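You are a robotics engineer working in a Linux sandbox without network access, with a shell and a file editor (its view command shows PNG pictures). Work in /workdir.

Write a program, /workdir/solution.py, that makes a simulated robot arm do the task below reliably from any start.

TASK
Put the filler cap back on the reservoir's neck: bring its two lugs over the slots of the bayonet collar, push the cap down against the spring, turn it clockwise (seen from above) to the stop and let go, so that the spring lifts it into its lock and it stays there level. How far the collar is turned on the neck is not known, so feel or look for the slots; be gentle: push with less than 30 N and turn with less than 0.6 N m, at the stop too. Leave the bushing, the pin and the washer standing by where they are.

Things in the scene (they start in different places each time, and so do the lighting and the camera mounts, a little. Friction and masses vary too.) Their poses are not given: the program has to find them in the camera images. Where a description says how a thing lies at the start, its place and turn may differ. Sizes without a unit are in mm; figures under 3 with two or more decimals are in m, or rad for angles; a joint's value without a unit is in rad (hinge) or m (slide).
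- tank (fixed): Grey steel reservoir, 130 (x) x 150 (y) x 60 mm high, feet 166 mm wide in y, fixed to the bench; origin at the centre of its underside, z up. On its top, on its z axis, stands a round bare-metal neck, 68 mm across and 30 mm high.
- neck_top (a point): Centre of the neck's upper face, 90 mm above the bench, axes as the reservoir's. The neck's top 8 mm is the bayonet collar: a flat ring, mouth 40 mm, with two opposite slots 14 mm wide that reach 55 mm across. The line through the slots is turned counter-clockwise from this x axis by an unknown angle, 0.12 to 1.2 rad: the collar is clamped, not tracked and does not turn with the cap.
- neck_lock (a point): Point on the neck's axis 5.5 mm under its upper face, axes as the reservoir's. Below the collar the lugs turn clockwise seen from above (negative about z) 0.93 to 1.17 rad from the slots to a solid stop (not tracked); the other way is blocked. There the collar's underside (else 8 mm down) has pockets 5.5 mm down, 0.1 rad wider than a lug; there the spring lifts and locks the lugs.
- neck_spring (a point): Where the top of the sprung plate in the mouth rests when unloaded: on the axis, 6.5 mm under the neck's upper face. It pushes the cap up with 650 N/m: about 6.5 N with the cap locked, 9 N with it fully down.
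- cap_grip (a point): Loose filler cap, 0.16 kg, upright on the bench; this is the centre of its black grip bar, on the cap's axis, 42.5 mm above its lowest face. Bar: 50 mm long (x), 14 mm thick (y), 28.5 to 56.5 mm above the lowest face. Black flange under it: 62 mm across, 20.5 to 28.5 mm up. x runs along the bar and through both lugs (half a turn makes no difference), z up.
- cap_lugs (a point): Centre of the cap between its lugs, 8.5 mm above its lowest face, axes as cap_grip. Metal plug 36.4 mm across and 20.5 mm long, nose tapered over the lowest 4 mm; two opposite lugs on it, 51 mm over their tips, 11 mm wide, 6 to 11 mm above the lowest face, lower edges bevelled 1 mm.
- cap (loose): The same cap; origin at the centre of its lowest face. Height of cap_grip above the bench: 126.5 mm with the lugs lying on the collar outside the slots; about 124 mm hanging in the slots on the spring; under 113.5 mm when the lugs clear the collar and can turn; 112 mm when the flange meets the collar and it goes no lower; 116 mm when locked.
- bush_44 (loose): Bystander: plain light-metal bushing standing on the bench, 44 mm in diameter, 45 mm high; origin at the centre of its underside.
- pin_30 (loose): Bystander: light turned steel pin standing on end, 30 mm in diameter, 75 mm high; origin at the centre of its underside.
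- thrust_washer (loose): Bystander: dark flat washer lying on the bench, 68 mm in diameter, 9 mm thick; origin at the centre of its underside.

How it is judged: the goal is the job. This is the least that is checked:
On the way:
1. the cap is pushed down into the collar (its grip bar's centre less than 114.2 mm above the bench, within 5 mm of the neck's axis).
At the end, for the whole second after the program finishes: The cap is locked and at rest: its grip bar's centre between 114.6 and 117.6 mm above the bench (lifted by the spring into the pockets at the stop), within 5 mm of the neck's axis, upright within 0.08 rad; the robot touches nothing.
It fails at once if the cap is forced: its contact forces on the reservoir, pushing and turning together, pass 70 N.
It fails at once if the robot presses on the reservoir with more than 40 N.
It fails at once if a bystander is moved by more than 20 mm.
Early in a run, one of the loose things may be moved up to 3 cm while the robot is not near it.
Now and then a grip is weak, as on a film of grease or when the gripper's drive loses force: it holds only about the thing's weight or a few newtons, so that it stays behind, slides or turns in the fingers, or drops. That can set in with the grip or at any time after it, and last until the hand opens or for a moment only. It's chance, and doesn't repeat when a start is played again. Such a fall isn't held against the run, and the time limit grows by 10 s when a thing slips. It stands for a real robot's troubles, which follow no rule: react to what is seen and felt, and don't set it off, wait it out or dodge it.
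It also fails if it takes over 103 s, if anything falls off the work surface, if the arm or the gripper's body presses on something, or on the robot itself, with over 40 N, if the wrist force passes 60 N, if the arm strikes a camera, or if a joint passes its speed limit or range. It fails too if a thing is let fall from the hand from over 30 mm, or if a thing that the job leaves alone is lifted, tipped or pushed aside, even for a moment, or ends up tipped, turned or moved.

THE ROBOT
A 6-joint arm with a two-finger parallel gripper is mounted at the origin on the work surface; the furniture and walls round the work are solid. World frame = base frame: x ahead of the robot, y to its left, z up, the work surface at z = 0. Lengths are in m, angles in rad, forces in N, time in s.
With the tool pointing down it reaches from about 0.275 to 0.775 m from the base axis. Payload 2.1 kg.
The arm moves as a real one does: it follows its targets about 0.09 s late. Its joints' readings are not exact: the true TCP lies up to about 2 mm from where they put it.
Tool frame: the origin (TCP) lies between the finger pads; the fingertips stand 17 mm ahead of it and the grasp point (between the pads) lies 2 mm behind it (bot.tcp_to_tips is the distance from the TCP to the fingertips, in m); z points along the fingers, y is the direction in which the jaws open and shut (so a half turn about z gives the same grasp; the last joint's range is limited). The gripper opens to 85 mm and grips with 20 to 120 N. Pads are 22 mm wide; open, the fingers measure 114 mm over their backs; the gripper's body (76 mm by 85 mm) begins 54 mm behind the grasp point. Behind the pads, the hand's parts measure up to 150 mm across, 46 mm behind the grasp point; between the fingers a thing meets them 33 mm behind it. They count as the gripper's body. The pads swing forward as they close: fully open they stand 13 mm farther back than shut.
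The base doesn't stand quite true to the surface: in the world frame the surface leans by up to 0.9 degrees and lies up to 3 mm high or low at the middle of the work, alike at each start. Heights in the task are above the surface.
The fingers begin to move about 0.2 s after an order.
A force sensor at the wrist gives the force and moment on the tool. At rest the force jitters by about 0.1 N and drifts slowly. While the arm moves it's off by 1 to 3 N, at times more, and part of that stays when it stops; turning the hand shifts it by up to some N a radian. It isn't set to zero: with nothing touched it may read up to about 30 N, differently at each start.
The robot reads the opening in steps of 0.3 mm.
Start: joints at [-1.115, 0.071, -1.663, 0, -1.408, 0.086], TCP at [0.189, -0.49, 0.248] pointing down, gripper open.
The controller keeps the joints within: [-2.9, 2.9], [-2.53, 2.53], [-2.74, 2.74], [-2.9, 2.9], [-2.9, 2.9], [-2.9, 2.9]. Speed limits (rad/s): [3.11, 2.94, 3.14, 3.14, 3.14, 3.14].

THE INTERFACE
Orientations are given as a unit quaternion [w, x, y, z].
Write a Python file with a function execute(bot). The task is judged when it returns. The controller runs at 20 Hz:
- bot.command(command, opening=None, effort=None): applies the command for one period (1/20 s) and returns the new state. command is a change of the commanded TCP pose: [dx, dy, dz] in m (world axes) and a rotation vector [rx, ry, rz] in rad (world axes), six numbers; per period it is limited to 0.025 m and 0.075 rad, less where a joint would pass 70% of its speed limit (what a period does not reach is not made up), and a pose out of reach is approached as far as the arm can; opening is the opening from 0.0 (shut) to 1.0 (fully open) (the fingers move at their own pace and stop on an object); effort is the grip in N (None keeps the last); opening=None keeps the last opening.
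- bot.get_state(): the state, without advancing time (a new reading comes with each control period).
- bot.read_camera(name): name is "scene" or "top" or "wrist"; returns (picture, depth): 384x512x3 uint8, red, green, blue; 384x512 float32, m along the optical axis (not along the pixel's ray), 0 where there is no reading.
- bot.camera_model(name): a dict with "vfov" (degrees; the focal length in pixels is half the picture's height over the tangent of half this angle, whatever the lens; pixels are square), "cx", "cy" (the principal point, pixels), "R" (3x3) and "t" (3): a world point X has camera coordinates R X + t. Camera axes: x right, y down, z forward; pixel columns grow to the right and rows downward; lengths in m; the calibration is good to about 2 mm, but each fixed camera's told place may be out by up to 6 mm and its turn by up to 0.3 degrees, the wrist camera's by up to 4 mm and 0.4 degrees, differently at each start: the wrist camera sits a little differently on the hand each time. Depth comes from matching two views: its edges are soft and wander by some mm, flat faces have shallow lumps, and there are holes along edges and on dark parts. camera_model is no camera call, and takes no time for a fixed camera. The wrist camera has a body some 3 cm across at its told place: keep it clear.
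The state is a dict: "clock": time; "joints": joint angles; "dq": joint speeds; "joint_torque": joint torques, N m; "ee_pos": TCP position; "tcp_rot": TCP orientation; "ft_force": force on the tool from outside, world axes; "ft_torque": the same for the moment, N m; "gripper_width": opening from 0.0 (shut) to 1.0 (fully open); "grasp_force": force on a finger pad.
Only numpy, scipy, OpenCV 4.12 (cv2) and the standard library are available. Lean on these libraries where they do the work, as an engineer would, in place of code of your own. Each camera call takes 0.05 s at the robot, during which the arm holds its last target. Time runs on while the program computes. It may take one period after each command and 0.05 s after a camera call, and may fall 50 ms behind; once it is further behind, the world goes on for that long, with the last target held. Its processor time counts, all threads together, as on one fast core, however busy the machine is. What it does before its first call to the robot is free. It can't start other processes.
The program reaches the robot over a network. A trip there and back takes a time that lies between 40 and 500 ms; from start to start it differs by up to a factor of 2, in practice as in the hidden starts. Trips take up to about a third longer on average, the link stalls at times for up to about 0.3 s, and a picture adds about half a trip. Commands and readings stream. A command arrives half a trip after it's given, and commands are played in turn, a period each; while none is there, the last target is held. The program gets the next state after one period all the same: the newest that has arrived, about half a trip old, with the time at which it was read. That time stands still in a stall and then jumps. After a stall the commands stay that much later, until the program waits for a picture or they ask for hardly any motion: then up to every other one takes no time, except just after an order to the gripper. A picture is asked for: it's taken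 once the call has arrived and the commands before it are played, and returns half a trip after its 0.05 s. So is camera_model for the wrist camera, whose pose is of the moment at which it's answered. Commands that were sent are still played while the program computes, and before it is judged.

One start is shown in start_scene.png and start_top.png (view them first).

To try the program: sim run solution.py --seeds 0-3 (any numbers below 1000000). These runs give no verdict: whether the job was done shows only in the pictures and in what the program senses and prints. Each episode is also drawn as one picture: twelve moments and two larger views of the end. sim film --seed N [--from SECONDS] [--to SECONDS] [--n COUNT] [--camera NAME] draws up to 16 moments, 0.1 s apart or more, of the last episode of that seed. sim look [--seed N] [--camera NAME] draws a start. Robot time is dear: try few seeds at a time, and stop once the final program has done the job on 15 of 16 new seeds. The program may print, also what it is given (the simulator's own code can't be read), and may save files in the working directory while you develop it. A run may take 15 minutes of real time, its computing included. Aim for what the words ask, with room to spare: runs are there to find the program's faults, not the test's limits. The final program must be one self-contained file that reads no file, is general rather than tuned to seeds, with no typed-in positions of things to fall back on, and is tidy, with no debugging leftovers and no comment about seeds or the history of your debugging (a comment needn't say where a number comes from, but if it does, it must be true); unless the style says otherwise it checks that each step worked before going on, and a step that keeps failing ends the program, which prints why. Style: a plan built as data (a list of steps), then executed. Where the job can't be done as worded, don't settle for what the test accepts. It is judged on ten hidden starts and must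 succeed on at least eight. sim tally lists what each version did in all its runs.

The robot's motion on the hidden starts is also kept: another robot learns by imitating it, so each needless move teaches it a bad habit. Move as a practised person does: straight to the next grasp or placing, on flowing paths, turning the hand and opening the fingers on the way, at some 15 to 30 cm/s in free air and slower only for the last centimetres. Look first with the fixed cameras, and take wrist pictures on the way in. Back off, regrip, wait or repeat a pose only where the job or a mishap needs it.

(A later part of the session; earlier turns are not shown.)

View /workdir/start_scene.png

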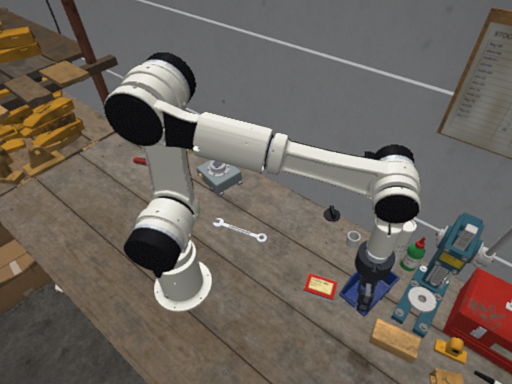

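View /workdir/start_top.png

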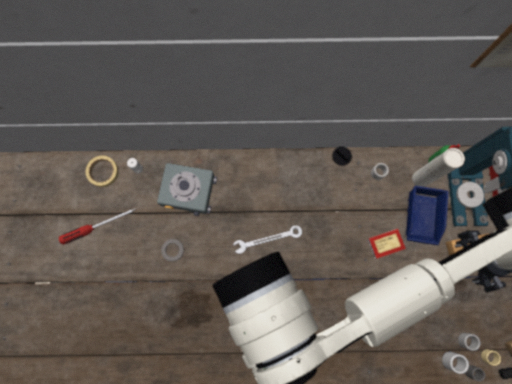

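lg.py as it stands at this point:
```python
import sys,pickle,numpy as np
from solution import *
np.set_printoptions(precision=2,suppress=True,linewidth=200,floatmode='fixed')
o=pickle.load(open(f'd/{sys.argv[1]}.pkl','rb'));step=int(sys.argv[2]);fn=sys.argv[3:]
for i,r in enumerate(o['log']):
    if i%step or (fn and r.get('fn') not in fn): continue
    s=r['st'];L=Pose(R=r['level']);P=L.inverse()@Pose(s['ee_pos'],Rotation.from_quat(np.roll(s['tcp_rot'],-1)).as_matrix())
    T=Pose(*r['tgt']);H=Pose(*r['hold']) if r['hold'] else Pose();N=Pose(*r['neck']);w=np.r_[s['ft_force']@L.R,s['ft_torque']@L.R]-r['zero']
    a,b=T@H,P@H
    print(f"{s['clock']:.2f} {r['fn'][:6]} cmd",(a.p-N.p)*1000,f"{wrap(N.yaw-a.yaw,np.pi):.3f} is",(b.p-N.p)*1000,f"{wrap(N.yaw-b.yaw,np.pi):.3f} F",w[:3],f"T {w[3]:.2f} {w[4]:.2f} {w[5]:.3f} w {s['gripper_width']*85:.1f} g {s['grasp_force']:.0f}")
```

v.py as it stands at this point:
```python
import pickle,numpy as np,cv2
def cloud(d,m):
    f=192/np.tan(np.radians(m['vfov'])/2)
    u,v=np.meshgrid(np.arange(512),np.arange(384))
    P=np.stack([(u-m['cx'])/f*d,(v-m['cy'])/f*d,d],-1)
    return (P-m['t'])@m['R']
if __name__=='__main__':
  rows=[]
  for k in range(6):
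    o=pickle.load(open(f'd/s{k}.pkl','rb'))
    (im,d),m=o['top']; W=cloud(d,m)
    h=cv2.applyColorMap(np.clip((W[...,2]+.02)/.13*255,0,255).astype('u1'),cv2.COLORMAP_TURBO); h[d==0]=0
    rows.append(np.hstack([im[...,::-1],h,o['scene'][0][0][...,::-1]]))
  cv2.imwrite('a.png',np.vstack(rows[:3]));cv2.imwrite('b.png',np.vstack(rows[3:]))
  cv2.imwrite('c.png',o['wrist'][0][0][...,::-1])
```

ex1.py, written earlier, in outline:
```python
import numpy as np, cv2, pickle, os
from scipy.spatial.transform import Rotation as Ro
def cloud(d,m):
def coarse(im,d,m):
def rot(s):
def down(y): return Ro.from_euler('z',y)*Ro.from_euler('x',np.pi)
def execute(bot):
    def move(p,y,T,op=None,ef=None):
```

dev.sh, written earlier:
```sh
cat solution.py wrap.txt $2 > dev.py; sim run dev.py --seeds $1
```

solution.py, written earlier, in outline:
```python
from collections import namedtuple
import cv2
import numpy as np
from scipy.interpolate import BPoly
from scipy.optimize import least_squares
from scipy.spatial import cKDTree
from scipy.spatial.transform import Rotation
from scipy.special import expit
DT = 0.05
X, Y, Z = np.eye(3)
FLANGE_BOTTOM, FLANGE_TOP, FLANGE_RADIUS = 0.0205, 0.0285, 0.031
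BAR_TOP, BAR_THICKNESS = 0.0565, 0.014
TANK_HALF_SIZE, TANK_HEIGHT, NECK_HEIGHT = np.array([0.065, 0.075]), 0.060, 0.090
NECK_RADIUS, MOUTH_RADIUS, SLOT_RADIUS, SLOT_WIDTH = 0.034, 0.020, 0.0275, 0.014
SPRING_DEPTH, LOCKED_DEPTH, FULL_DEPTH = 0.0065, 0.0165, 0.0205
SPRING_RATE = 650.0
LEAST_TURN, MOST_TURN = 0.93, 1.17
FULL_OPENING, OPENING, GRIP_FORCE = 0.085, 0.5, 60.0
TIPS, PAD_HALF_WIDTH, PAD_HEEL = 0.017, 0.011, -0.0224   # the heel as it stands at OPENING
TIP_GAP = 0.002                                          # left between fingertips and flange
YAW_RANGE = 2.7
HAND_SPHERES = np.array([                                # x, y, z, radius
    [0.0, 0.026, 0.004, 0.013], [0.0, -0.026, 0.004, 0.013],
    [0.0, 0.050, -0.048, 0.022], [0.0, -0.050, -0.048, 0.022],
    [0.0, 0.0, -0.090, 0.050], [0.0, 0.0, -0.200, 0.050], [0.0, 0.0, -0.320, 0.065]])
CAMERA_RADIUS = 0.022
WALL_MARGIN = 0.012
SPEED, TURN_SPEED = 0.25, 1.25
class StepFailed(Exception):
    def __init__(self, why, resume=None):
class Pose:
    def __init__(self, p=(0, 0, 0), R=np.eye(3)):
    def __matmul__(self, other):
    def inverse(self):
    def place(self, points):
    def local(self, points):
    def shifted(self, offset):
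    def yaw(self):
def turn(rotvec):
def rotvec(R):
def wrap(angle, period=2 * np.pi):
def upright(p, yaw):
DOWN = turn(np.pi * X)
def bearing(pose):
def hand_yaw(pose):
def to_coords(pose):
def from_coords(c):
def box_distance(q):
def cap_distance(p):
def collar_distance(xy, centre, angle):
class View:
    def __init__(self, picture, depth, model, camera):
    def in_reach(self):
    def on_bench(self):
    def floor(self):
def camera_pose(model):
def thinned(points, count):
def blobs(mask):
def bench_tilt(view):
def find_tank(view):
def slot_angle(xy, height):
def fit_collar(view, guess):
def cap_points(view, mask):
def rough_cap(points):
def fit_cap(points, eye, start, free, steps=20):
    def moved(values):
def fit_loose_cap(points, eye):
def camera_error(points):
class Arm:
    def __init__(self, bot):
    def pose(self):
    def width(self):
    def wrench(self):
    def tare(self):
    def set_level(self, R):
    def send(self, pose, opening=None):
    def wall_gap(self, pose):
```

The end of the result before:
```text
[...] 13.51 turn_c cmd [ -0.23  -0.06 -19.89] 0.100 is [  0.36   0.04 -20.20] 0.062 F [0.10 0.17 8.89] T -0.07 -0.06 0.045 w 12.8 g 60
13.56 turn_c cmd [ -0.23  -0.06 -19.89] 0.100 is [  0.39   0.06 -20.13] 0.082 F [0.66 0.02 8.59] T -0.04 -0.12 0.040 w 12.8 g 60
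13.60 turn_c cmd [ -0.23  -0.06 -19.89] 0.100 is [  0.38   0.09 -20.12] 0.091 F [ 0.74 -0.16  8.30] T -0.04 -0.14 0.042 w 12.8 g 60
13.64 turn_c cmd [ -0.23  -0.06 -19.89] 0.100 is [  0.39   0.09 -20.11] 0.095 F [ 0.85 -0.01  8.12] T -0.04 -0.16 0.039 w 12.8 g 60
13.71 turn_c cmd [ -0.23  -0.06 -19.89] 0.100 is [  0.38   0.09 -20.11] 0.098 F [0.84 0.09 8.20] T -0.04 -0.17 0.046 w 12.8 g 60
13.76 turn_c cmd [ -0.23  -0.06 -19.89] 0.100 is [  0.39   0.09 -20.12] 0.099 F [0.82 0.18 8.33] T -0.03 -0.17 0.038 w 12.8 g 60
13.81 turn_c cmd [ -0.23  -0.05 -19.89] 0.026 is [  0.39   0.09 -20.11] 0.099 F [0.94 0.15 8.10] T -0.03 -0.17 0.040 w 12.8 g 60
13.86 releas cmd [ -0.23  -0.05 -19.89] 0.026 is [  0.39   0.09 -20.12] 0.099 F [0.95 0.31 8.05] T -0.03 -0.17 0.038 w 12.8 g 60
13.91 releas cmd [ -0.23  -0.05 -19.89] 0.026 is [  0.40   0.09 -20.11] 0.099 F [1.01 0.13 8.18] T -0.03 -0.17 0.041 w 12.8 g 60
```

```bash
cd /workdir; cat > x1.txt <<'E'
GRIP_FORCE=20.0
def _turn(self):
    arm=self.arm; start,angle=self.slot_yaw(),0.0
    arm.send(self.seat@self.hold.inverse()); arm.wait(lambda:False,.3)
    zero=None
    while angle<1.3:
        angle+=(0.5 if angle<0.85 else 0.1)*DT
        self.seat=upright(self.seat.p,start-angle);self.send_seat()
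        if angle>.89 and zero is None: zero=arm.wrench[5]
        if zero is not None and arm.wrench[5]-zero>.12: break
    for i in range(10):
        angle+=.005;self.seat=upright(self.seat.p,start-angle);self.send_seat()
    arm.wait(lambda:False,.4)
    self.seat=upright(self.seat.p,start-angle+.1);self.send_seat();arm.wait(lambda:False,.4)
def _grasp(self):
    arm=self.arm; grasp,lean=self.choose_grasp()
    arm.move(grasp.shifted(.001*Z),OPENING,arrive=.045*Z,speed=.12)
    arm.wait(lambda:False,.9,.25);arm.tare();t=arm.target
    for i in range(80):
        arm.send(t.shifted(-.0001*i*Z),.25)
        if arm.wrench[2]>3: break
    print('gap at 21 mm',grasp.p[2]-arm.pose.p[2],arm.width)
    arm.move(t,.25);Job.grasp_cap(self)
PLAN[5]=Step('turn',_turn,'',1);PLAN[2]=Step('grasp',_grasp,'',1)
E
sh dev.sh 1-3 x1.txt | tee out.txt; for n in $(grep -o 'log [0-9a-f]*' out.txt | cut -c5-|head -2); do python3 lg.py $n 1 | grep -B42 -m1 releas | cut -c1-150;echo; done
```

```text
seed 1: ran (4.78 s, 0.61 s of it while the program computed)
  peaks (forces smoothed over 0.04 s; joint_speed as a share of its limit): {'wrist_N': 0.91, 'joint_speed': 0.23}
  printed:
    survey 0.0583
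    approach the cap 3.125
    Traceback (most recent call last):
      File "/workdir/dev.py", line 687, in execute
        try: _exec(r)
             ~~~~~^^^
      File "/workdir/dev.py", line 655, in execute
        step.action(job)
        ~~~~~~~~~~~^^^^^
      File "/workdir/dev.py", line 708, in _grasp
        arm.move(grasp.shifted(.001*Z),OPENING,arrive=.045*Z,speed=.12)
        ~~~~~~~~^^^^^^^^^^^^^^^^^^^^^^^^^^^^^^^^^^^^^^^^^^^^^^^^^^^^^^^
      File "/workdir/dev.py", line 397, in move
        self.send(pose, opening)
        ~~~~~~~~~^^^^^^^^^^^^^^^
      File "/workdir/dev.py", line 371, in send
        self.state = self.bot.command((change @ self.level.R.T).ravel(), opening, GRIP_FORCE)
                     ~~~~~~~~~~~~~~~~^^^^^^^^^^^^^^^^^^^^^^^^^^^^^^^^^^^^^^^^^^^^^^^^^^^^^^^^
      File "/workdir/dev.py", line 672, in command
        r['fn']=[n for n in names if hasattr(Job,n)][-1]
                ~~~~~~~~~~~~~~~~~~~~~~~~~~~~~~~~~~~~^^^^
    IndexError: list index out of range
    
    log 0ce32950 mount [0.001  0.0017 0.0023] lean None neck [0.4459 0.0947 0.09  ] cap [ 0.4578 -0.2424  0.0011] wall 0.6158881354632533
seed 2: ran (5.46 s, 0.91 s of it while the program computed)
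  peaks (forces smoothed over 0.04 s; joint_speed as a share of its limit): {'wrist_N': 0.91, 'joint_speed': 0.18}
  printed:
    survey 0.05
    approach the cap 3.85
    Traceback (most recent call last):
      File "/workdir/dev.py", line 687, in execute
        try: _exec(r)
             ~~~~~^^^
      File "/workdir/dev.py", line 655, in execute
        step.action(job)
        ~~~~~~~~~~~^^^^^
      File "/workdir/dev.py", line 708, in _grasp
        arm.move(grasp.shifted(.001*Z),OPENING,arrive=.045*Z,speed=.12)
        ~~~~~~~~^^^^^^^^^^^^^^^^^^^^^^^^^^^^^^^^^^^^^^^^^^^^^^^^^^^^^^^
      File "/workdir/dev.py", line 397, in move
        self.send(pose, opening)
        ~~~~~~~~~^^^^^^^^^^^^^^^
      File "/workdir/dev.py", line 371, in send
        self.state = self.bot.command((change @ self.level.R.T).ravel(), opening, GRIP_FORCE)
                     ~~~~~~~~~~~~~~~~^^^^^^^^^^^^^^^^^^^^^^^^^^^^^^^^^^^^^^^^^^^^^^^^^^^^^^^^
      File "/workdir/dev.py", line 672, in command
        r['fn']=[n for n in names if hasattr(Job,n)][-1]
                ~~~~~~~~~~~~~~~~~~~~~~~~~~~~~~~~~~~~^^^^
    IndexError: list index out of range
    
    log 035cad1b mount [ 0.0029 -0.0015  0.0008] lean None neck [0.4512 0.1068 0.09  ] cap [ 0.4816 -0.095  -0.0017] wall 0.625943264839125
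seed 3: ran (5.28 s, 0.64 s of it while the program computed)
  peaks (forces smoothed over 0.04 s; joint_speed as a share of its limit): {'wrist_N': 0.9, 'joint_speed': 0.18}
  printed:
    survey 0.075
    approach the cap 3.6417
    Traceback (most recent call last):
      File "/workdir/dev.py", line 687, in execute
        try: _exec(r)
             ~~~~~^^^
      File "/workdir/dev.py", line 655, in execute
        step.action(job)
        ~~~~~~~~~~~^^^^^
      File "/workdir/dev.py", line 708, in _grasp
        arm.move(grasp.shifted(.001*Z),OPENING,arrive=.045*Z,speed=.12)
        ~~~~~~~~^^^^^^^^^^^^^^^^^^^^^^^^^^^^^^^^^^^^^^^^^^^^^^^^^^^^^^^
      File "/workdir/dev.py", line 397, in move
        self.send(pose, opening)
        ~~~~~~~~~^^^^^^^^^^^^^^^
      File "/workdir/dev.py", line 371, in send
        self.state = self.bot.command((change @ self.level.R.T).ravel(), opening, GRIP_FORCE)
                     ~~~~~~~~~~~~~~~~^^^^^^^^^^^^^^^^^^^^^^^^^^^^^^^^^^^^^^^^^^^^^^^^^^^^^^^^
      File "/workdir/dev.py", line 672, in command
        r['fn']=[n for n in names if hasattr(Job,n)][-1]
                ~~~~~~~~~~~~~~~~~~~~~~~~~~~~~~~~~~~~^^^^
    IndexError: list index out of range
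    
    log 28d7528e mount [-0.0007 -0.0013  0.0025] lean None neck [0.4829 0.0389 0.09  ] cap [ 0.5068 -0.1423  0.    ] wall 0.6194110050716597
seed 1 drawn, picture: /workdir/pics/film_15_1.png
seed 2 drawn, picture: /workdir/pics/film_15_2.png
seed 3 drawn, picture: /workdir/pics/film_15_3.png
3 run
```

```bash
cd /workdir; sed -i "s/r\['fn'\]=\[n for n in names if hasattr(Job,n)\]\[-1\]/r['fn']=(['dev']+[n for n in names if hasattr(Job,n)])[-1]/" wrap.txt
sh dev.sh 1-3 x1.txt | tee out.txt; for n in $(grep -o 'log [0-9a-f]*' out.txt | cut -c5-|head -2); do python3 lg.py $n 1 | grep -B42 -m1 releas | cut -c1-150;echo; done
```

```text
seed 1: ran (28.33 s, 1.6 s of it while the program computed)
  peaks (forces smoothed over 0.04 s; joint_speed as a share of its limit): {'wrist_N': 29.14, 'joint_speed': 0.24}
  printed:
    survey 0.0583
    approach the cap 3.7417
    gap at 21 mm 0.00204968637849557 0.021152459016393448
    grasp 9.25
    hold 0.9028925619834711 [ 0.0003 -0.     -0.0005] [-0.      0.0008  0.    ] 968
    carry it to the neck 11.4083
    depth 0.020337296196907093
    push it in 18.15
    turn 25.2167
    end (array([-0.0003, -0.0005, -0.0156]), np.float64(1.1843563177938603))
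    let go 26.8
    log 0ce32950 mount [0.0012 0.0018 0.0021] lean -0.000845507468645877 neck [0.4492 0.0891 0.0897] cap [ 0.4577 -0.2421  0.0012] wall 0.6158881354632533
seed 2: ran (25.77 s, 0.9 s of it while the program computed)
  peaks (forces smoothed over 0.04 s; joint_speed as a share of its limit): {'wrist_N': 21.81, 'joint_speed': 0.21}
  printed:
    survey 0.05
    approach the cap 3.3833
    gap at 21 mm 0.0014381456668264223 0.021152459016393448
    grasp 8.625
    hold 0.8992805755395683 [-0.0009  0.     -0.0053] [0.     0.0209 0.    ] 973
    carry it to the neck 10.575
    depth 0.02022200128711993
    push it in 17.275
    turn 22.7167
    end (array([-0.0007, -0.0008, -0.0162]), np.float64(0.9843694295124545))
    let go 24.2417
    log 035cad1b mount [ 0.0029 -0.0014  0.0007] lean -0.02086984636428684 neck [0.4457 0.1024 0.0882] cap [ 0.4813 -0.0949 -0.0017] wall 0.625943264839125
seed 3: ran (9.48 s, 0.49 s of it while the program computed)
  peaks (forces smoothed over 0.04 s; joint_speed as a share of its limit): {'wrist_N': 10.58, 'joint_speed': 0.18}
  printed:
    survey 0.075
    approach the cap 3.4417
    gap at 21 mm 0.0015680758478258325 0.021152459016393448
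    grasp the fingers met something on the way down
    log 28d7528e mount [-0.0005 -0.0011  0.0024] lean 0.0 neck [0.4829 0.0389 0.09  ] cap [ 0.5071 -0.1424  0.0001] wall 0.6194110050716597
seed 1 drawn, picture: /workdir/pics/film_18_1.png
seed 2 drawn, picture: /workdir/pics/film_18_2.png
seed 3 drawn, picture: /workdir/pics/film_18_3.png
3 run
23.17 send_s cmd [ -0.00  -0.00 -19.74] 1.145 is [  0.32   0.32 -19.95] 1.121 F [ 5.44 -3.56  8.55] T 0.09 -0.38 0.009 w 13.6 g 24
23.22 send_s cmd [ -0.00  -0.00 -19.74] 1.150 is [  0.32   0.33 -19.95] 1.126 F [ 5.80 -3.61  8.49] T 0.09 -0.37 0.006 w 13.6 g 24
23.27 send_s cmd [ -0.00  -0.00 -19.74] 1.155 is [  0.32   0.32 -19.95] 1.131 F [ 5.52 -3.49  8.44] T 0.09 -0.37 0.003 w 13.6 g 24
23.32 send_s cmd [ -0.00  -0.00 -19.74] 1.160 is [  0.33   0.33 -19.94] 1.136 F [ 5.37 -3.71  8.57] T 0.09 -0.38 0.000 w 13.6 g 24
23.37 send_s cmd [ -0.00  -0.00 -19.74] 1.165 is [  0.33   0.31 -19.94] 1.141 F [ 5.36 -3.92  8.54] T 0.09 -0.38 0.006 w 13.6 g 24
23.41 send_s cmd [ -0.00  -0.00 -19.74] 1.170 is [  0.33   0.32 -19.94] 1.145 F [ 5.42 -3.79  8.55] T 0.09 -0.38 0.006 w 13.6 g 24
23.47 send_s cmd [ -0.00  -0.00 -19.74] 1.175 is [  0.32   0.31 -19.95] 1.151 F [ 5.55 -3.75  8.58] T 0.09 -0.37 0.013 w 13.6 g 24
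23.52 send_s cmd [ -0.00  -0.00 -19.74] 1.180 is [  0.32   0.32 -19.94] 1.156 F [ 5.68 -3.76  8.34] T 0.09 -0.38 0.011 w 13.6 g 24
23.57 send_s cmd [ -0.00  -0.00 -19.74] 1.185 is [  0.33   0.31 -19.94] 1.161 F [ 5.24 -3.60  8.31] T 0.09 -0.37 0.013 w 13.6 g 24
23.62 send_s cmd [ -0.00  -0.00 -19.74] 1.190 is [  0.33   0.32 -19.94] 1.166 F [ 5.54 -3.79  8.50] T 0.08 -0.37 0.005 w 13.6 g 24
23.68 send_s cmd [ -0.00  -0.00 -19.74] 1.195 is [  0.33   0.32 -19.94] 1.172 F [ 5.43 -3.89  8.47] T 0.09 -0.38 0.009 w 13.6 g 24
23.72 send_s cmd [ -0.00  -0.00 -19.74] 1.200 is [  0.32   0.31 -19.95] 1.176 F [ 5.47 -3.98  8.30] T 0.09 -0.38 0.013 w 13.6 g 24
23.77 send_s cmd [ -0.00  -0.00 -19.74] 1.205 is [  0.32   0.31 -19.94] 1.182 F [ 5.46 -4.09  8.40] T 0.06 -0.36 0.033 w 13.6 g 24
23.82 send_s cmd [ -0.00  -0.00 -19.74] 1.210 is [  0.33   0.29 -19.94] 1.187 F [ 5.43 -4.71  8.28] T 0.01 -0.27 0.080 w 13.6 g 24
23.87 send_s cmd [ -0.00  -0.00 -19.74] 1.215 is [  0.31   0.26 -19.94] 1.191 F [ 4.49 -4.85  8.21] T -0.06 -0.17 0.111 w 13.6 g 24
23.92 send_s cmd [ -0.00  -0.00 -19.74] 1.220 is [  0.32   0.21 -19.94] 1.196 F [ 3.80 -5.61  7.99] T -0.18 -0.03 0.146 w 13.6 g 24
23.97 send_s cmd [ -0.00  -0.00 -19.74] 1.225 is [  0.31   0.17 -19.95] 1.200 F [ 3.38 -5.63  8.09] T -0.28 0.12 0.179 w 13.6 g 24
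24.02 send_s cmd [ -0.00  -0.00 -19.74] 1.230 is [  0.31   0.13 -19.95] 1.205 F [ 2.94 -5.70  7.77] T -0.29 0.15 0.257 w 13.6 g 25
24.07 send_s cmd [ -0.00  -0.00 -19.74] 1.235 is [  0.31   0.13 -19.95] 1.210 F [ 2.84 -5.94  7.77] T -0.27 0.17 0.341 w 13.6 g 25
24.12 send_s cmd [ -0.00  -0.00 -19.74] 1.240 is [  0.31   0.12 -19.93] 1.216 F [ 2.78 -6.13  8.07] T -0.26 0.17 0.436 w 13.6 g 26
24.18 send_s cmd [ -0.00  -0.00 -19.74] 1.245 is [  0.30   0.11 -19.94] 1.220 F [ 2.61 -5.83  8.64] T -0.25 0.18 0.511 w 13.6 g 28
24.22 send_s cmd [ -0.00  -0.00 -19.74] 1.250 is [  0.31   0.11 -19.93] 1.224 F [ 2.58 -5.61  8.31] T -0.24 0.18 0.570 w 13.6 g 29
24.27 send_s cmd [ -0.00  -0.00 -19.74] 1.255 is [  0.30   0.11 -19.93] 1.229 F [ 2.64 -5.97  8.53] T -0.25 0.18 0.632 w 13.6 g 30
24.32 send_s cmd [ -0.00  -0.00 -19.74] 1.260 is [  0.31   0.09 -19.93] 1.235 F [ 2.71 -6.01  8.54] T -0.27 0.19 0.714 w 13.6 g 32
24.37 send_s cmd [ -0.00  -0.00 -19.74] 1.265 is [  0.30   0.09 -19.93] 1.239 F [ 2.68 -5.95  8.35] T -0.27 0.19 0.772 w 13.6 g 34
24.42 dev cmd [ -0.00  -0.00 -19.74] 1.265 is [  0.30   0.08 -19.92] 1.243 F [ 2.55 -5.94  8.40] T -0.27 0.19 0.842 w 13.6 g 35
24.48 dev cmd [ -0.00  -0.00 -19.74] 1.265 is [  0.31   0.08 -19.91] 1.249 F [ 2.58 -6.17  8.39] T -0.27 0.20 0.920 w 13.6 g 37
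24.52 dev cmd [ -0.00  -0.00 -19.74] 1.265 is [  0.30   0.07 -19.91] 1.253 F [ 2.79 -5.90  8.42] T -0.28 0.20 0.977 w 13.6 g 39
24.56 dev cmd [ -0.00  -0.00 -19.74] 1.265 is [  0.30   0.07 -19.92] 1.257 F [ 2.56 -6.10  8.59] T -0.28 0.20 1.027 w 13.6 g 40
24.60 dev cmd [ -0.00  -0.00 -19.74] 1.265 is [  0.28   0.06 -19.93] 1.259 F [ 2.64 -6.17  8.57] T -0.29 0.21 1.052 w 13.6 g 41
24.67 dev cmd [ -0.00  -0.00 -19.74] 1.265 is [  0.29   0.06 -19.91] 1.260 F [ 2.76 -6.17  8.69] T -0.29 0.21 1.069 w 13.6 g 41
24.71 dev cmd [ -0.00  -0.00 -19.74] 1.265 is [  0.29   0.06 -19.91] 1.261 F [ 2.70 -6.19  8.48] T -0.29 0.21 1.072 w 13.6 g 41
24.77 dev cmd [ -0.00  -0.00 -19.74] 1.265 is [  0.30   0.06 -19.90] 1.261 F [ 2.79 -6.23  8.68] T -0.30 0.21 1.066 w 13.6 g 41
24.81 send_s cmd [ -0.00  -0.00 -19.74] 1.191 is [  0.30   0.06 -19.91] 1.261 F [ 2.89 -6.16  8.71] T -0.30 0.20 1.070 w 13.6 g 41
24.87 dev cmd [ -0.00  -0.00 -19.74] 1.191 is [  0.30   0.07 -19.92] 1.261 F [ 2.72 -6.14  8.70] T -0.30 0.20 1.072 w 13.6 g 41
24.92 dev cmd [ -0.00  -0.00 -19.74] 1.191 is [  0.29   0.06 -19.92] 1.261 F [ 2.70 -6.13  8.69] T -0.29 0.20 1.068 w 13.6 g 41
24.97 dev cmd [ -0.00  -0.00 -19.74] 1.191 is [  0.30   0.07 -19.91] 1.254 F [ 2.84 -6.37  7.65] T -0.30 0.19 0.899 w 13.6 g 37
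25.02 dev cmd [ -0.00  -0.00 -19.74] 1.191 is [  0.27   0.07 -19.93] 1.224 F [ 2.86 -6.72  7.31] T -0.39 0.22 0.368 w 13.6 g 26
25.07 dev cmd [ -0.00  -0.00 -19.74] 1.191 is [  0.26   0.07 -19.94] 1.205 F [ 2.97 -6.84  7.96] T -0.47 0.18 0.073 w 13.6 g 24
25.12 dev cmd [ -0.00  -0.00 -19.74] 1.191 is [  0.26   0.07 -19.94] 1.196 F [ 3.12 -6.36  8.08] T -0.42 0.19 -0.015 w 13.6 g 24
25.17 dev cmd [ -0.00  -0.00 -19.74] 1.191 is [  0.27   0.08 -19.93] 1.193 F [ 2.93 -6.20  8.28] T -0.41 0.20 -0.071 w 13.6 g 24
25.22 dev cmd [ -0.00  -0.00 -19.74] 1.191 is [  0.26   0.08 -19.94] 1.192 F [ 2.89 -5.95  8.30] T -0.40 0.21 -0.088 w 13.6 g 24
25.27 releas cmd [ -0.00  -0.00 -19.74] 1.191 is [  0.26   0.07 -19.94] 1.191 F [ 2.93 -6.12  8.48] T -0.39 0.21 -0.098 w 13.6 g 24

20.67 send_s cmd [  0.00   0.00 -19.62] 0.985 is [  0.10  -0.32 -19.78] 0.954 F [ 1.08 -2.50  8.03] T -0.39 -0.31 0.122 w 13.3 g 24
20.71 send_s cmd [  0.00   0.00 -19.62] 0.990 is [  0.10  -0.33 -19.78] 0.958 F [ 1.18 -2.42  7.96] T -0.39 -0.31 0.117 w 13.3 g 24
20.77 send_s cmd [  0.00   0.00 -19.62] 0.995 is [  0.10  -0.33 -19.78] 0.964 F [ 1.05 -2.49  8.12] T -0.40 -0.31 0.120 w 13.3 g 24
20.82 send_s cmd [  0.00   0.00 -19.62] 1.000 is [  0.09  -0.32 -19.78] 0.969 F [ 0.73 -2.50  8.11] T -0.40 -0.31 0.114 w 13.3 g 24
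20.86 send_s cmd [  0.00   0.00 -19.62] 1.005 is [  0.09  -0.33 -19.79] 0.973 F [ 0.75 -2.88  7.93] T -0.40 -0.31 0.120 w 13.3 g 24
20.93 send_s cmd [  0.00   0.00 -19.62] 1.010 is [  0.09  -0.33 -19.78] 0.980 F [ 0.78 -2.43  8.26] T -0.40 -0.32 0.118 w 13.3 g 24
20.97 send_s cmd [  0.00   0.00 -19.62] 1.015 is [  0.09  -0.32 -19.78] 0.984 F [ 1.04 -2.73  8.20] T -0.40 -0.31 0.120 w 13.3 g 24
21.02 send_s cmd [  0.00   0.00 -19.62] 1.020 is [  0.09  -0.33 -19.79] 0.990 F [ 1.03 -2.07  8.23] T -0.41 -0.32 0.123 w 13.3 g 24
21.06 send_s cmd [  0.00   0.00 -19.62] 1.025 is [  0.09  -0.33 -19.79] 0.993 F [ 0.98 -2.06  8.06] T -0.41 -0.31 0.117 w 13.3 g 24
21.12 send_s cmd [  0.00   0.00 -19.62] 1.030 is [  0.10  -0.33 -19.77] 0.999 F [ 0.87 -2.33  8.21] T -0.42 -0.32 0.123 w 13.3 g 24
21.17 send_s cmd [  0.00   0.00 -19.62] 1.035 is [  0.10  -0.32 -19.78] 1.004 F [ 0.78 -2.49  8.27] T -0.42 -0.32 0.122 w 13.3 g 24
21.22 send_s cmd [  0.00   0.00 -19.62] 1.040 is [  0.10  -0.33 -19.77] 1.009 F [ 0.63 -2.17  8.20] T -0.42 -0.32 0.121 w 13.3 g 24
21.27 send_s cmd [  0.00   0.00 -19.62] 1.045 is [  0.12  -0.32 -19.78] 1.015 F [ 0.95 -2.07  8.01] T -0.40 -0.36 0.170 w 13.3 g 24
21.32 send_s cmd [  0.00   0.00 -19.62] 1.050 is [  0.18  -0.30 -19.76] 1.019 F [ 1.54 -2.10  7.82] T -0.37 -0.43 0.215 w 13.3 g 24
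21.38 send_s cmd [  0.00   0.00 -19.62] 1.055 is [  0.21  -0.29 -19.76] 1.024 F [ 1.73 -2.04  7.36] T -0.35 -0.45 0.265 w 13.3 g 24
21.43 send_s cmd [  0.00   0.00 -19.62] 1.060 is [  0.25  -0.27 -19.76] 1.029 F [ 1.68 -2.11  7.57] T -0.35 -0.45 0.363 w 13.3 g 24
21.47 send_s cmd [  0.00   0.00 -19.62] 1.065 is [  0.25  -0.27 -19.77] 1.033 F [ 1.54 -2.26  7.49] T -0.32 -0.47 0.444 w 13.3 g 25
21.52 send_s cmd [  0.00   0.00 -19.62] 1.070 is [  0.27  -0.25 -19.76] 1.038 F [ 1.71 -2.20  7.49] T -0.32 -0.48 0.535 w 13.3 g 25
21.57 send_s cmd [  0.00   0.00 -19.62] 1.075 is [  0.27  -0.25 -19.76] 1.043 F [ 1.55 -2.38  7.34] T -0.31 -0.49 0.606 w 13.3 g 26
21.62 send_s cmd [  0.00   0.00 -19.62] 1.080 is [  0.29  -0.24 -19.75] 1.048 F [ 1.75 -2.21  7.48] T -0.31 -0.50 0.678 w 13.3 g 27
21.68 send_s cmd [  0.00  -0.00 -19.62] 1.085 is [  0.29  -0.25 -19.75] 1.053 F [ 1.81 -2.38  7.67] T -0.31 -0.50 0.739 w 13.3 g 28
21.72 send_s cmd [  0.00   0.00 -19.62] 1.090 is [  0.30  -0.24 -19.75] 1.057 F [ 1.65 -2.53  7.92] T -0.32 -0.51 0.796 w 13.3 g 29
21.77 send_s cmd [  0.00   0.00 -19.62] 1.095 is [  0.31  -0.23 -19.74] 1.061 F [ 1.80 -2.43  7.65] T -0.31 -0.51 0.855 w 13.3 g 31
21.82 send_s cmd [  0.00   0.00 -19.62] 1.100 is [  0.32  -0.24 -19.74] 1.066 F [ 2.09 -2.44  7.50] T -0.30 -0.52 0.914 w 13.3 g 32
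21.87 send_s cmd [  0.00   0.00 -19.62] 1.105 is [  0.33  -0.23 -19.73] 1.071 F [ 2.02 -2.74  7.50] T -0.31 -0.52 0.983 w 13.3 g 34
21.93 dev cmd [  0.00   0.00 -19.62] 1.105 is [  0.34  -0.24 -19.73] 1.077 F [ 2.00 -2.57  7.52] T -0.30 -0.52 1.060 w 13.3 g 35
21.97 dev cmd [  0.00   0.00 -19.62] 1.105 is [  0.34  -0.24 -19.73] 1.081 F [ 1.81 -2.86  7.64] T -0.30 -0.52 1.114 w 13.3 g 37
22.02 dev cmd [  0.00   0.00 -19.62] 1.105 is [  0.34  -0.24 -19.72] 1.085 F [ 2.17 -3.04  7.52] T -0.29 -0.53 1.173 w 13.3 g 38
22.07 dev cmd [  0.00   0.00 -19.62] 1.105 is [  0.22  -0.11 -19.71] 1.092 F [ 1.00 -1.03  7.80] T 0.07 -0.26 0.977 w 13.3 g 42
22.12 dev cmd [  0.00   0.00 -19.62] 1.105 is [  0.21  -0.08 -19.71] 1.096 F [ 1.04 -1.23  8.36] T -0.02 -0.31 1.036 w 13.3 g 44
22.18 dev cmd [  0.00   0.00 -19.62] 1.105 is [  0.21  -0.06 -19.71] 1.099 F [ 1.03 -1.09  8.51] T -0.02 -0.30 1.083 w 13.6 g 45
22.23 dev cmd [  0.00   0.00 -19.62] 1.105 is [  0.21  -0.06 -19.71] 1.101 F [ 1.03 -1.01  8.37] T -0.03 -0.30 1.098 w 13.6 g 45
22.27 dev cmd [  0.00   0.00 -19.62] 1.105 is [  0.22  -0.06 -19.71] 1.101 F [ 0.94 -0.96  8.35] T -0.03 -0.30 1.105 w 13.6 g 45
22.32 send_s cmd [  0.00  -0.00 -19.62] 1.031 is [  0.23  -0.05 -19.70] 1.101 F [ 0.92 -1.07  8.54] T -0.03 -0.30 1.109 w 13.6 g 45
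22.37 dev cmd [  0.00  -0.00 -19.62] 1.031 is [  0.22  -0.06 -19.71] 1.101 F [ 0.95 -1.00  8.40] T -0.03 -0.31 1.109 w 13.6 g 46
22.41 dev cmd [  0.00  -0.00 -19.62] 1.031 is [  0.22  -0.06 -19.71] 1.101 F [ 0.92 -1.16  8.38] T -0.03 -0.31 1.115 w 13.6 g 46
22.47 dev cmd [  0.00  -0.00 -19.62] 1.031 is [  0.19  -0.06 -19.72] 1.079 F [ 0.85 -1.25  6.67] T 0.01 -0.34 0.698 w 13.3 g 36
22.52 dev cmd [  0.00  -0.00 -19.62] 1.031 is [  0.16  -0.08 -19.72] 1.050 F [ 0.78 -0.65  6.29] T 0.08 -0.29 0.302 w 13.3 g 28
22.56 dev cmd [  0.00  -0.00 -19.62] 1.031 is [  0.15  -0.09 -19.73] 1.041 F [ 0.72 -0.81  6.37] T 0.09 -0.26 0.227 w 13.3 g 26
22.62 dev cmd [  0.00  -0.00 -19.62] 1.031 is [  0.13  -0.06 -19.73] 1.033 F [ 0.46 -1.34  6.95] T 0.02 -0.23 0.132 w 13.3 g 26
22.67 dev cmd [  0.00  -0.00 -19.62] 1.031 is [  0.14  -0.05 -19.72] 1.032 F [ 0.18 -1.07  6.71] T -0.06 -0.31 0.125 w 13.3 g 25
22.72 dev cmd [  0.00  -0.00 -19.62] 1.031 is [  0.15  -0.05 -19.72] 1.031 F [ 1.42 -2.06  7.10] T -0.20 -0.43 0.169 w 13.3 g 25
22.77 releas cmd [  0.00  -0.00 -19.62] 1.031 is [  0.16  -0.05 -19.72] 1.030 F [ 1.31 -2.29  7.31] T -0.19 -0.43 0.161 w 13.3 g 25
```

```bash
cd /workdir; python3 lg.py 035cad1b 2 grasp_cap carry_cap | tail -30| cut -c1-150; cat > t6.py <<'E'
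import pickle,sys,time
from solution import *
rows=[]
for n in ['035cad1b','0ce32950','2d052f57']:
    o=pickle.load(open(f'd/{n}.pkl','rb'))
    rows.append(np.hstack([cv2.multiply(p[1][0][...,::-1].copy(),(1.5,)*4) for p in o['pics'][1:4]]))
cv2.imwrite('a.png',np.vstack(rows))
E
python3 t6.py
cat > rep.py <<'E'
import pickle,sys,time,cProfile,pstats
import solution as S, numpy as np
class B:
    def __init__(s,o): s.o=o;s.k=0;s.st=o['s0']
    def camera_model(s,n): return s.o['models'][n]
    def get_state(s): return s.st
    def read_camera(s,n):
        p=s.o['pics'][s.k];s.k+=1;s.st=p[2];return p[1]
    def command(s,*a): return s.st
if __name__=='__main__':
  for n in sys.argv[1:]:
    o=pickle.load(open(f'd/{n}.pkl','rb'));j=S.Job(B(o))
    f=S.fit_cap
    def g(*a,**k):
        r=f(*a,**k);print('  fit',r[1]);return r
    S.fit_cap=g
    pr=cProfile.Profile();pr.enable()
    for st in (j.survey,j.approach_cap):
        t=time.process_time();st();print(st.__name__,time.process_time()-t)
    pr.disable();S.fit_cap=f
  pstats.Stats(pr).sort_stats('cumtime').print_stats(22)
E
OMP_NUM_THREADS=1 OPENBLAS_NUM_THREADS=1 python3 rep.py 035cad1b 0ce32950 2d052f57 28d7528e | cut -c1-150
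```

View /workdir/a.png

```text
7.49 grasp_ cmd [  30.11 -201.66  -90.33] 0.829 is [  29.95 -201.80  -92.76] 0.829 F [ 1.94  0.95 -8.51] T 0.26 -0.47 0.018 w 21.2 g 0
7.58 grasp_ cmd [  30.11 -201.66  -88.09] 0.829 is [  29.57 -201.75  -91.76] 0.829 F [ 1.91  0.80 -8.41] T 0.26 -0.47 0.019 w 21.2 g 0
7.69 grasp_ cmd [  30.11 -201.66  -82.45] 0.829 is [  29.41 -201.72  -90.70] 0.829 F [ 1.67  0.68 -9.01] T 0.26 -0.47 0.012 w 21.2 g 0
7.79 grasp_ cmd [  30.11 -201.66  -73.47] 0.829 is [  29.32 -201.68  -88.13] 0.829 F [ 1.64  1.22 -9.31] T 0.27 -0.47 0.012 w 33.2 g 0
7.88 grasp_ cmd [  30.11 -201.66  -79.28] 0.829 is [  29.44 -201.62  -82.68] 0.829 F [ 1.56  0.22 -9.11] T 0.27 -0.47 0.017 w 42.3 g 0
7.99 grasp_ cmd [  30.11 -201.66  -86.74] 0.829 is [  31.01 -201.69  -74.15] 0.829 F [ 1.55  1.09 -7.19] T 0.27 -0.46 0.016 w 42.6 g 0
8.08 grasp_ cmd [  30.11 -201.66  -90.56] 0.829 is [  32.73 -201.92  -75.99] 0.829 F [ 2.11  1.20 -7.18] T 0.26 -0.49 0.024 w 42.6 g 0
8.19 grasp_ cmd [  30.11 -201.66  -91.63] 0.829 is [  30.66 -201.80  -85.84] 0.829 F [ 2.28  0.70 -9.02] T 0.26 -0.46 0.019 w 42.6 g 0
8.29 grasp_ cmd [  30.11 -201.66  -91.69] 0.829 is [  29.32 -201.71  -91.21] 0.829 F [ 1.64  1.05 -9.15] T 0.26 -0.46 0.014 w 42.6 g 0
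8.38 grasp_ cmd [  30.11 -201.66  -91.69] 0.829 is [  29.69 -201.77  -91.92] 0.829 F [ 2.07  0.79 -8.37] T 0.26 -0.48 0.015 w 42.6 g 0
8.49 grasp_ cmd [  30.11 -201.66  -91.69] 0.829 is [  29.93 -201.79  -91.88] 0.829 F [ 2.28  0.72 -8.86] T 0.26 -0.47 0.013 w 30.5 g 0
8.58 grasp_ cmd [  30.11 -201.66  -91.69] 0.829 is [  30.09 -201.81  -91.68] 0.829 F [ 2.06  0.77 -8.99] T 0.27 -0.47 0.021 w 16.9 g 0
8.69 carry_ cmd [  30.11 -201.65  -91.55] 0.829 is [  30.12 -201.81  -91.58] 0.829 F [ 2.16  0.51 -9.84] T 0.23 -0.52 0.025 w 13.6 g 25
8.79 carry_ cmd [  30.07 -201.57  -89.27] 0.829 is [  30.12 -201.80  -91.57] 0.829 F [  2.24   0.58 -10.25] T 0.23 -0.50 0.024 w 13.6 g 25
8.88 carry_ cmd [  29.89 -201.18  -81.08] 0.827 is [  30.20 -201.81  -91.39] 0.829 F [  2.09   0.69 -10.92] T 0.26 -0.47 0.019 w 13.6 g 25
8.98 carry_ cmd [  28.72 -198.78  -65.31] 0.816 is [  29.29 -201.68  -89.43] 0.829 F [  2.15   0.76 -11.25] T 0.25 -0.48 0.020 w 13.6 g 25
9.08 carry_ cmd [  25.25 -191.64  -44.93] 0.784 is [  28.06 -201.22  -81.76] 0.827 F [  2.09   0.51 -12.06] T 0.24 -0.46 0.022 w 13.6 g 25
9.18 carry_ cmd [  19.17 -179.10  -25.39] 0.728 is [  27.42 -198.79  -65.83] 0.815 F [  2.76   0.42 -12.12] T 0.22 -0.49 0.018 w 13.6 g 25
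9.28 carry_ cmd [  11.21 -162.69   -9.55] 0.655 is [  25.33 -191.94  -44.90] 0.783 F [  2.61  -0.38 -10.64] T 0.22 -0.49 0.015 w 13.6 g 25
9.39 carry_ cmd [   2.09 -143.90    2.64] 0.571 is [  19.84 -178.41  -22.99] 0.723 F [  2.40  -0.15 -10.00] T 0.24 -0.47 0.013 w 13.6 g 25
9.49 carry_ cmd [  -7.69 -123.74   11.78] 0.481 is [  11.99 -161.73   -6.98] 0.649 F [  2.34   0.36 -10.62] T 0.27 -0.43 0.001 w 13.6 g 25
9.58 carry_ cmd [ -17.85 -102.82   18.48] 0.387 is [   3.63 -144.31    4.26] 0.573 F [  2.66   0.68 -11.07] T 0.29 -0.40 -0.001 w 13.6 g 25
9.62 carry_ cmd [-28.21 -81.46  23.21] 0.291 is [   0.43 -137.66    7.67] 0.543 F [  1.53   0.70 -10.76] T 0.29 -0.39 -0.008 w 13.6 g 25
9.78 carry_ cmd [-38.64 -59.98  26.26] 0.195 is [ -14.35 -106.44   19.64] 0.408 F [  0.24   3.06 -10.35] T 0.53 -0.22 -0.010 w 13.6 g 25
9.88 carry_ cmd [-48.18 -40.30  27.80] 0.107 is [-18.95 -97.35  21.87] 0.361 F [  2.65  -0.34 -11.32] T 0.16 -0.43 -0.022 w 13.6 g 25
9.99 carry_ cmd [-55.17 -25.91  28.17] 0.043 is [-30.27 -77.95  23.71] 0.272 F [  0.94   1.78 -10.04] T 0.29 -0.30 -0.028 w 13.6 g 25
10.08 carry_ cmd [-58.75 -18.53  28.08] 0.010 is [-39.35 -57.79  26.99] 0.184 F [  1.16   1.81 -10.36] T 0.35 -0.27 -0.033 w 13.6 g 25
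10.18 carry_ cmd [-59.75 -16.47  28.01] 0.001 is [-48.28 -38.21  28.99] 0.100 F [  0.44   1.75 -10.41] T 0.38 -0.23 -0.046 w 13.6 g 20
10.29 carry_ cmd [-59.81 -16.35  28.00] 0.000 is [-55.31 -23.67  29.31] 0.036 F [  1.22   2.22 -10.76] T 0.41 -0.19 -0.044 w 13.3 g 23
survey 3.97831836
  fit 0.9058693244739756
approach_cap 0.15794898900000032
survey 2.100654777
  fit 0.9179978700745474
approach_cap 0.5142203180000005
survey 0.15494452500000033
  fit 0.9200779727095516
approach_cap 0.3053984569999999
survey 0.2002680839999993
  fit 0.9212362911266201
approach_cap 0.11815346899999923
         17431 function calls (17419 primitive calls) in 0.361 seconds

   Ordered by: cumulative time
   List reduced from 368 to 22 due to restriction <22>

   ncalls  tottime  percall  cumtime  percall filename:lineno(function)
        1    0.030    0.030    0.239    0.239 /workdir/solution.py:489(survey)
        1    0.002    0.002    0.121    0.121 /workdir/solution.py:525(approach_cap)
        1    0.008    0.008    0.107    0.107 /workdir/solution.py:512(see_cap)
        2    0.004    0.002    0.090    0.045 /workdir/solution.py:146(__init__)
        1    0.000    0.000    0.075    0.075 /workdir/solution.py:408(fixed_view)
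        2    0.005    0.003    0.066    0.033 /workdir/solution.py:249(cap_points)
        2    0.017    0.009    0.063    0.031 /workdir/solution.py:439(loose_things)
        8    0.015    0.002    0.060    0.007 /workdir/solution.py:163(floor)
       15    0.050    0.003    0.050    0.003 /workdir/solution.py:156(in_reach)
       11    0.001    0.000    0.044    0.004 /workdir/solution.py:160(on_bench)
      761    0.031    0.000    0.031    0.000 {method 'reduce' of 'numpy.ufunc' objects}
        1    0.004    0.004    0.030    0.030 /workdir/solution.py:197(find_tank)
       38    0.025    0.001    0.025    0.001 /workdir/solution.py:70(local)
       16    0.001    0.000    0.020    0.001 /workdir/solution.py:176(blobs)
        1    0.000    0.000    0.020    0.020 /workdir/solution.py:292(fit_loose_cap)
        1    0.000    0.000    0.019    0.019 /workdir/rep.py:14(g)
        1    0.000    0.000    0.019    0.019 /workdir/solution.py:273(fit_cap)
       57    0.018    0.000    0.018    0.000 /workdir/solution.py:67(place)
```

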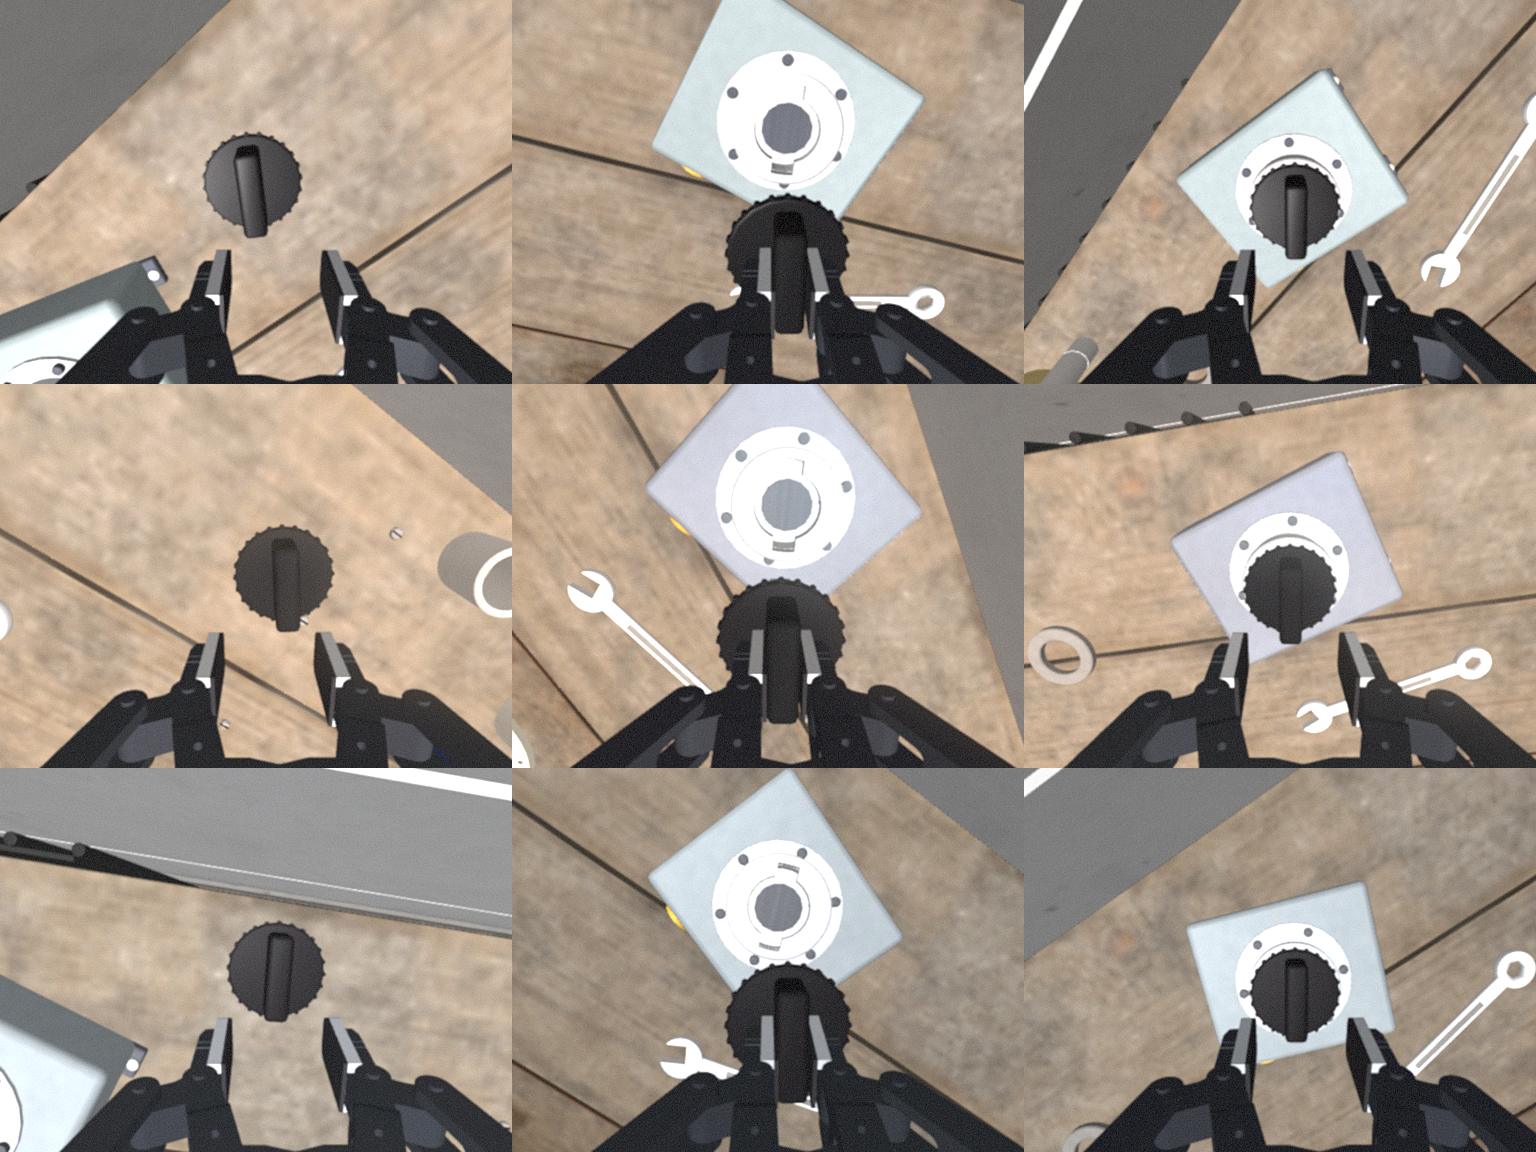

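```bash
cd /workdir; cat > t7.py <<'E'
from v import *
from ex1 import rot
import solution as S
I=np.zeros((700,1500,3),'u1')
def add(W,d):
    P=W[(d>0)&(W[...,0]>.575)&(W[...,2]>.02)];P=P[np.argsort(-P[:,0])]
    u=(750-P[:,1]*1500).astype(int);v=(690-P[:,2]*1500).astype(int);ok=(u>=0)&(u<1500)&(v>=0)&(v<700)
    c=cv2.applyColorMap(np.clip((.635-P[:,0])/.06*255,0,255).astype('u1')[:,None],cv2.COLORMAP_TURBO)[:,0]
    for a in (0,1):
      for b in (0,1): I[np.minimum(v[ok]+a,699),np.minimum(u[ok]+b,1499)]=c[ok]
o=pickle.load(open('d/s0.pkl','rb'))
(im,d),m=o['scene'];add(cloud(d,m),d)
for k in range(4):
    o=pickle.load(open(f'd/e{k}.pkl','rb'))
    for n,(im,d),m,s in o['pics'][:2]: add(cloud(d,m),d)
for n in ['035cad1b','0ce32950','2d052f57']:
    o=pickle.load(open(f'd/{n}.pkl','rb'));m=o['models']['wrist'];P=lambda s:S.Pose(s['ee_pos'],rot(s).as_matrix())
    mt=P(o['s0']).inverse()@S.camera_pose(m)
    for p in o['pics'][1:]:
        v=S.View(*p[1],m,P(p[2])@mt);add(v.points,p[1][1])
cv2.imwrite('a.png',I)
E
python3 t7.py
```

View /workdir/a.png

```text
Traceback (most recent call last):
  File "/workdir/t7.py", line 20, in <module>
    v=S.View(*p[1],m,P(p[2])@mt);add(v.points,p[1][1])
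                                 ~~~^^^^^^^^^^^^^^^^^^
  File "/workdir/t7.py", line 8, in add
    c=cv2.applyColorMap(np.clip((.635-P[:,0])/.06*255,0,255).astype('u1')[:,None],cv2.COLORMAP_TURBO)[:,0]
      ~~~~~~~~~~~~~~~~~~~~~~~~~~~~~~~~~~~~~~~~~~~~~~~~~~~~~~~~~~~~~~~~~~~~~~~~~~~~~~~~~~~~~~~~~~~~~~~^^^^^
TypeError: 'NoneType' object is not subscriptable
```

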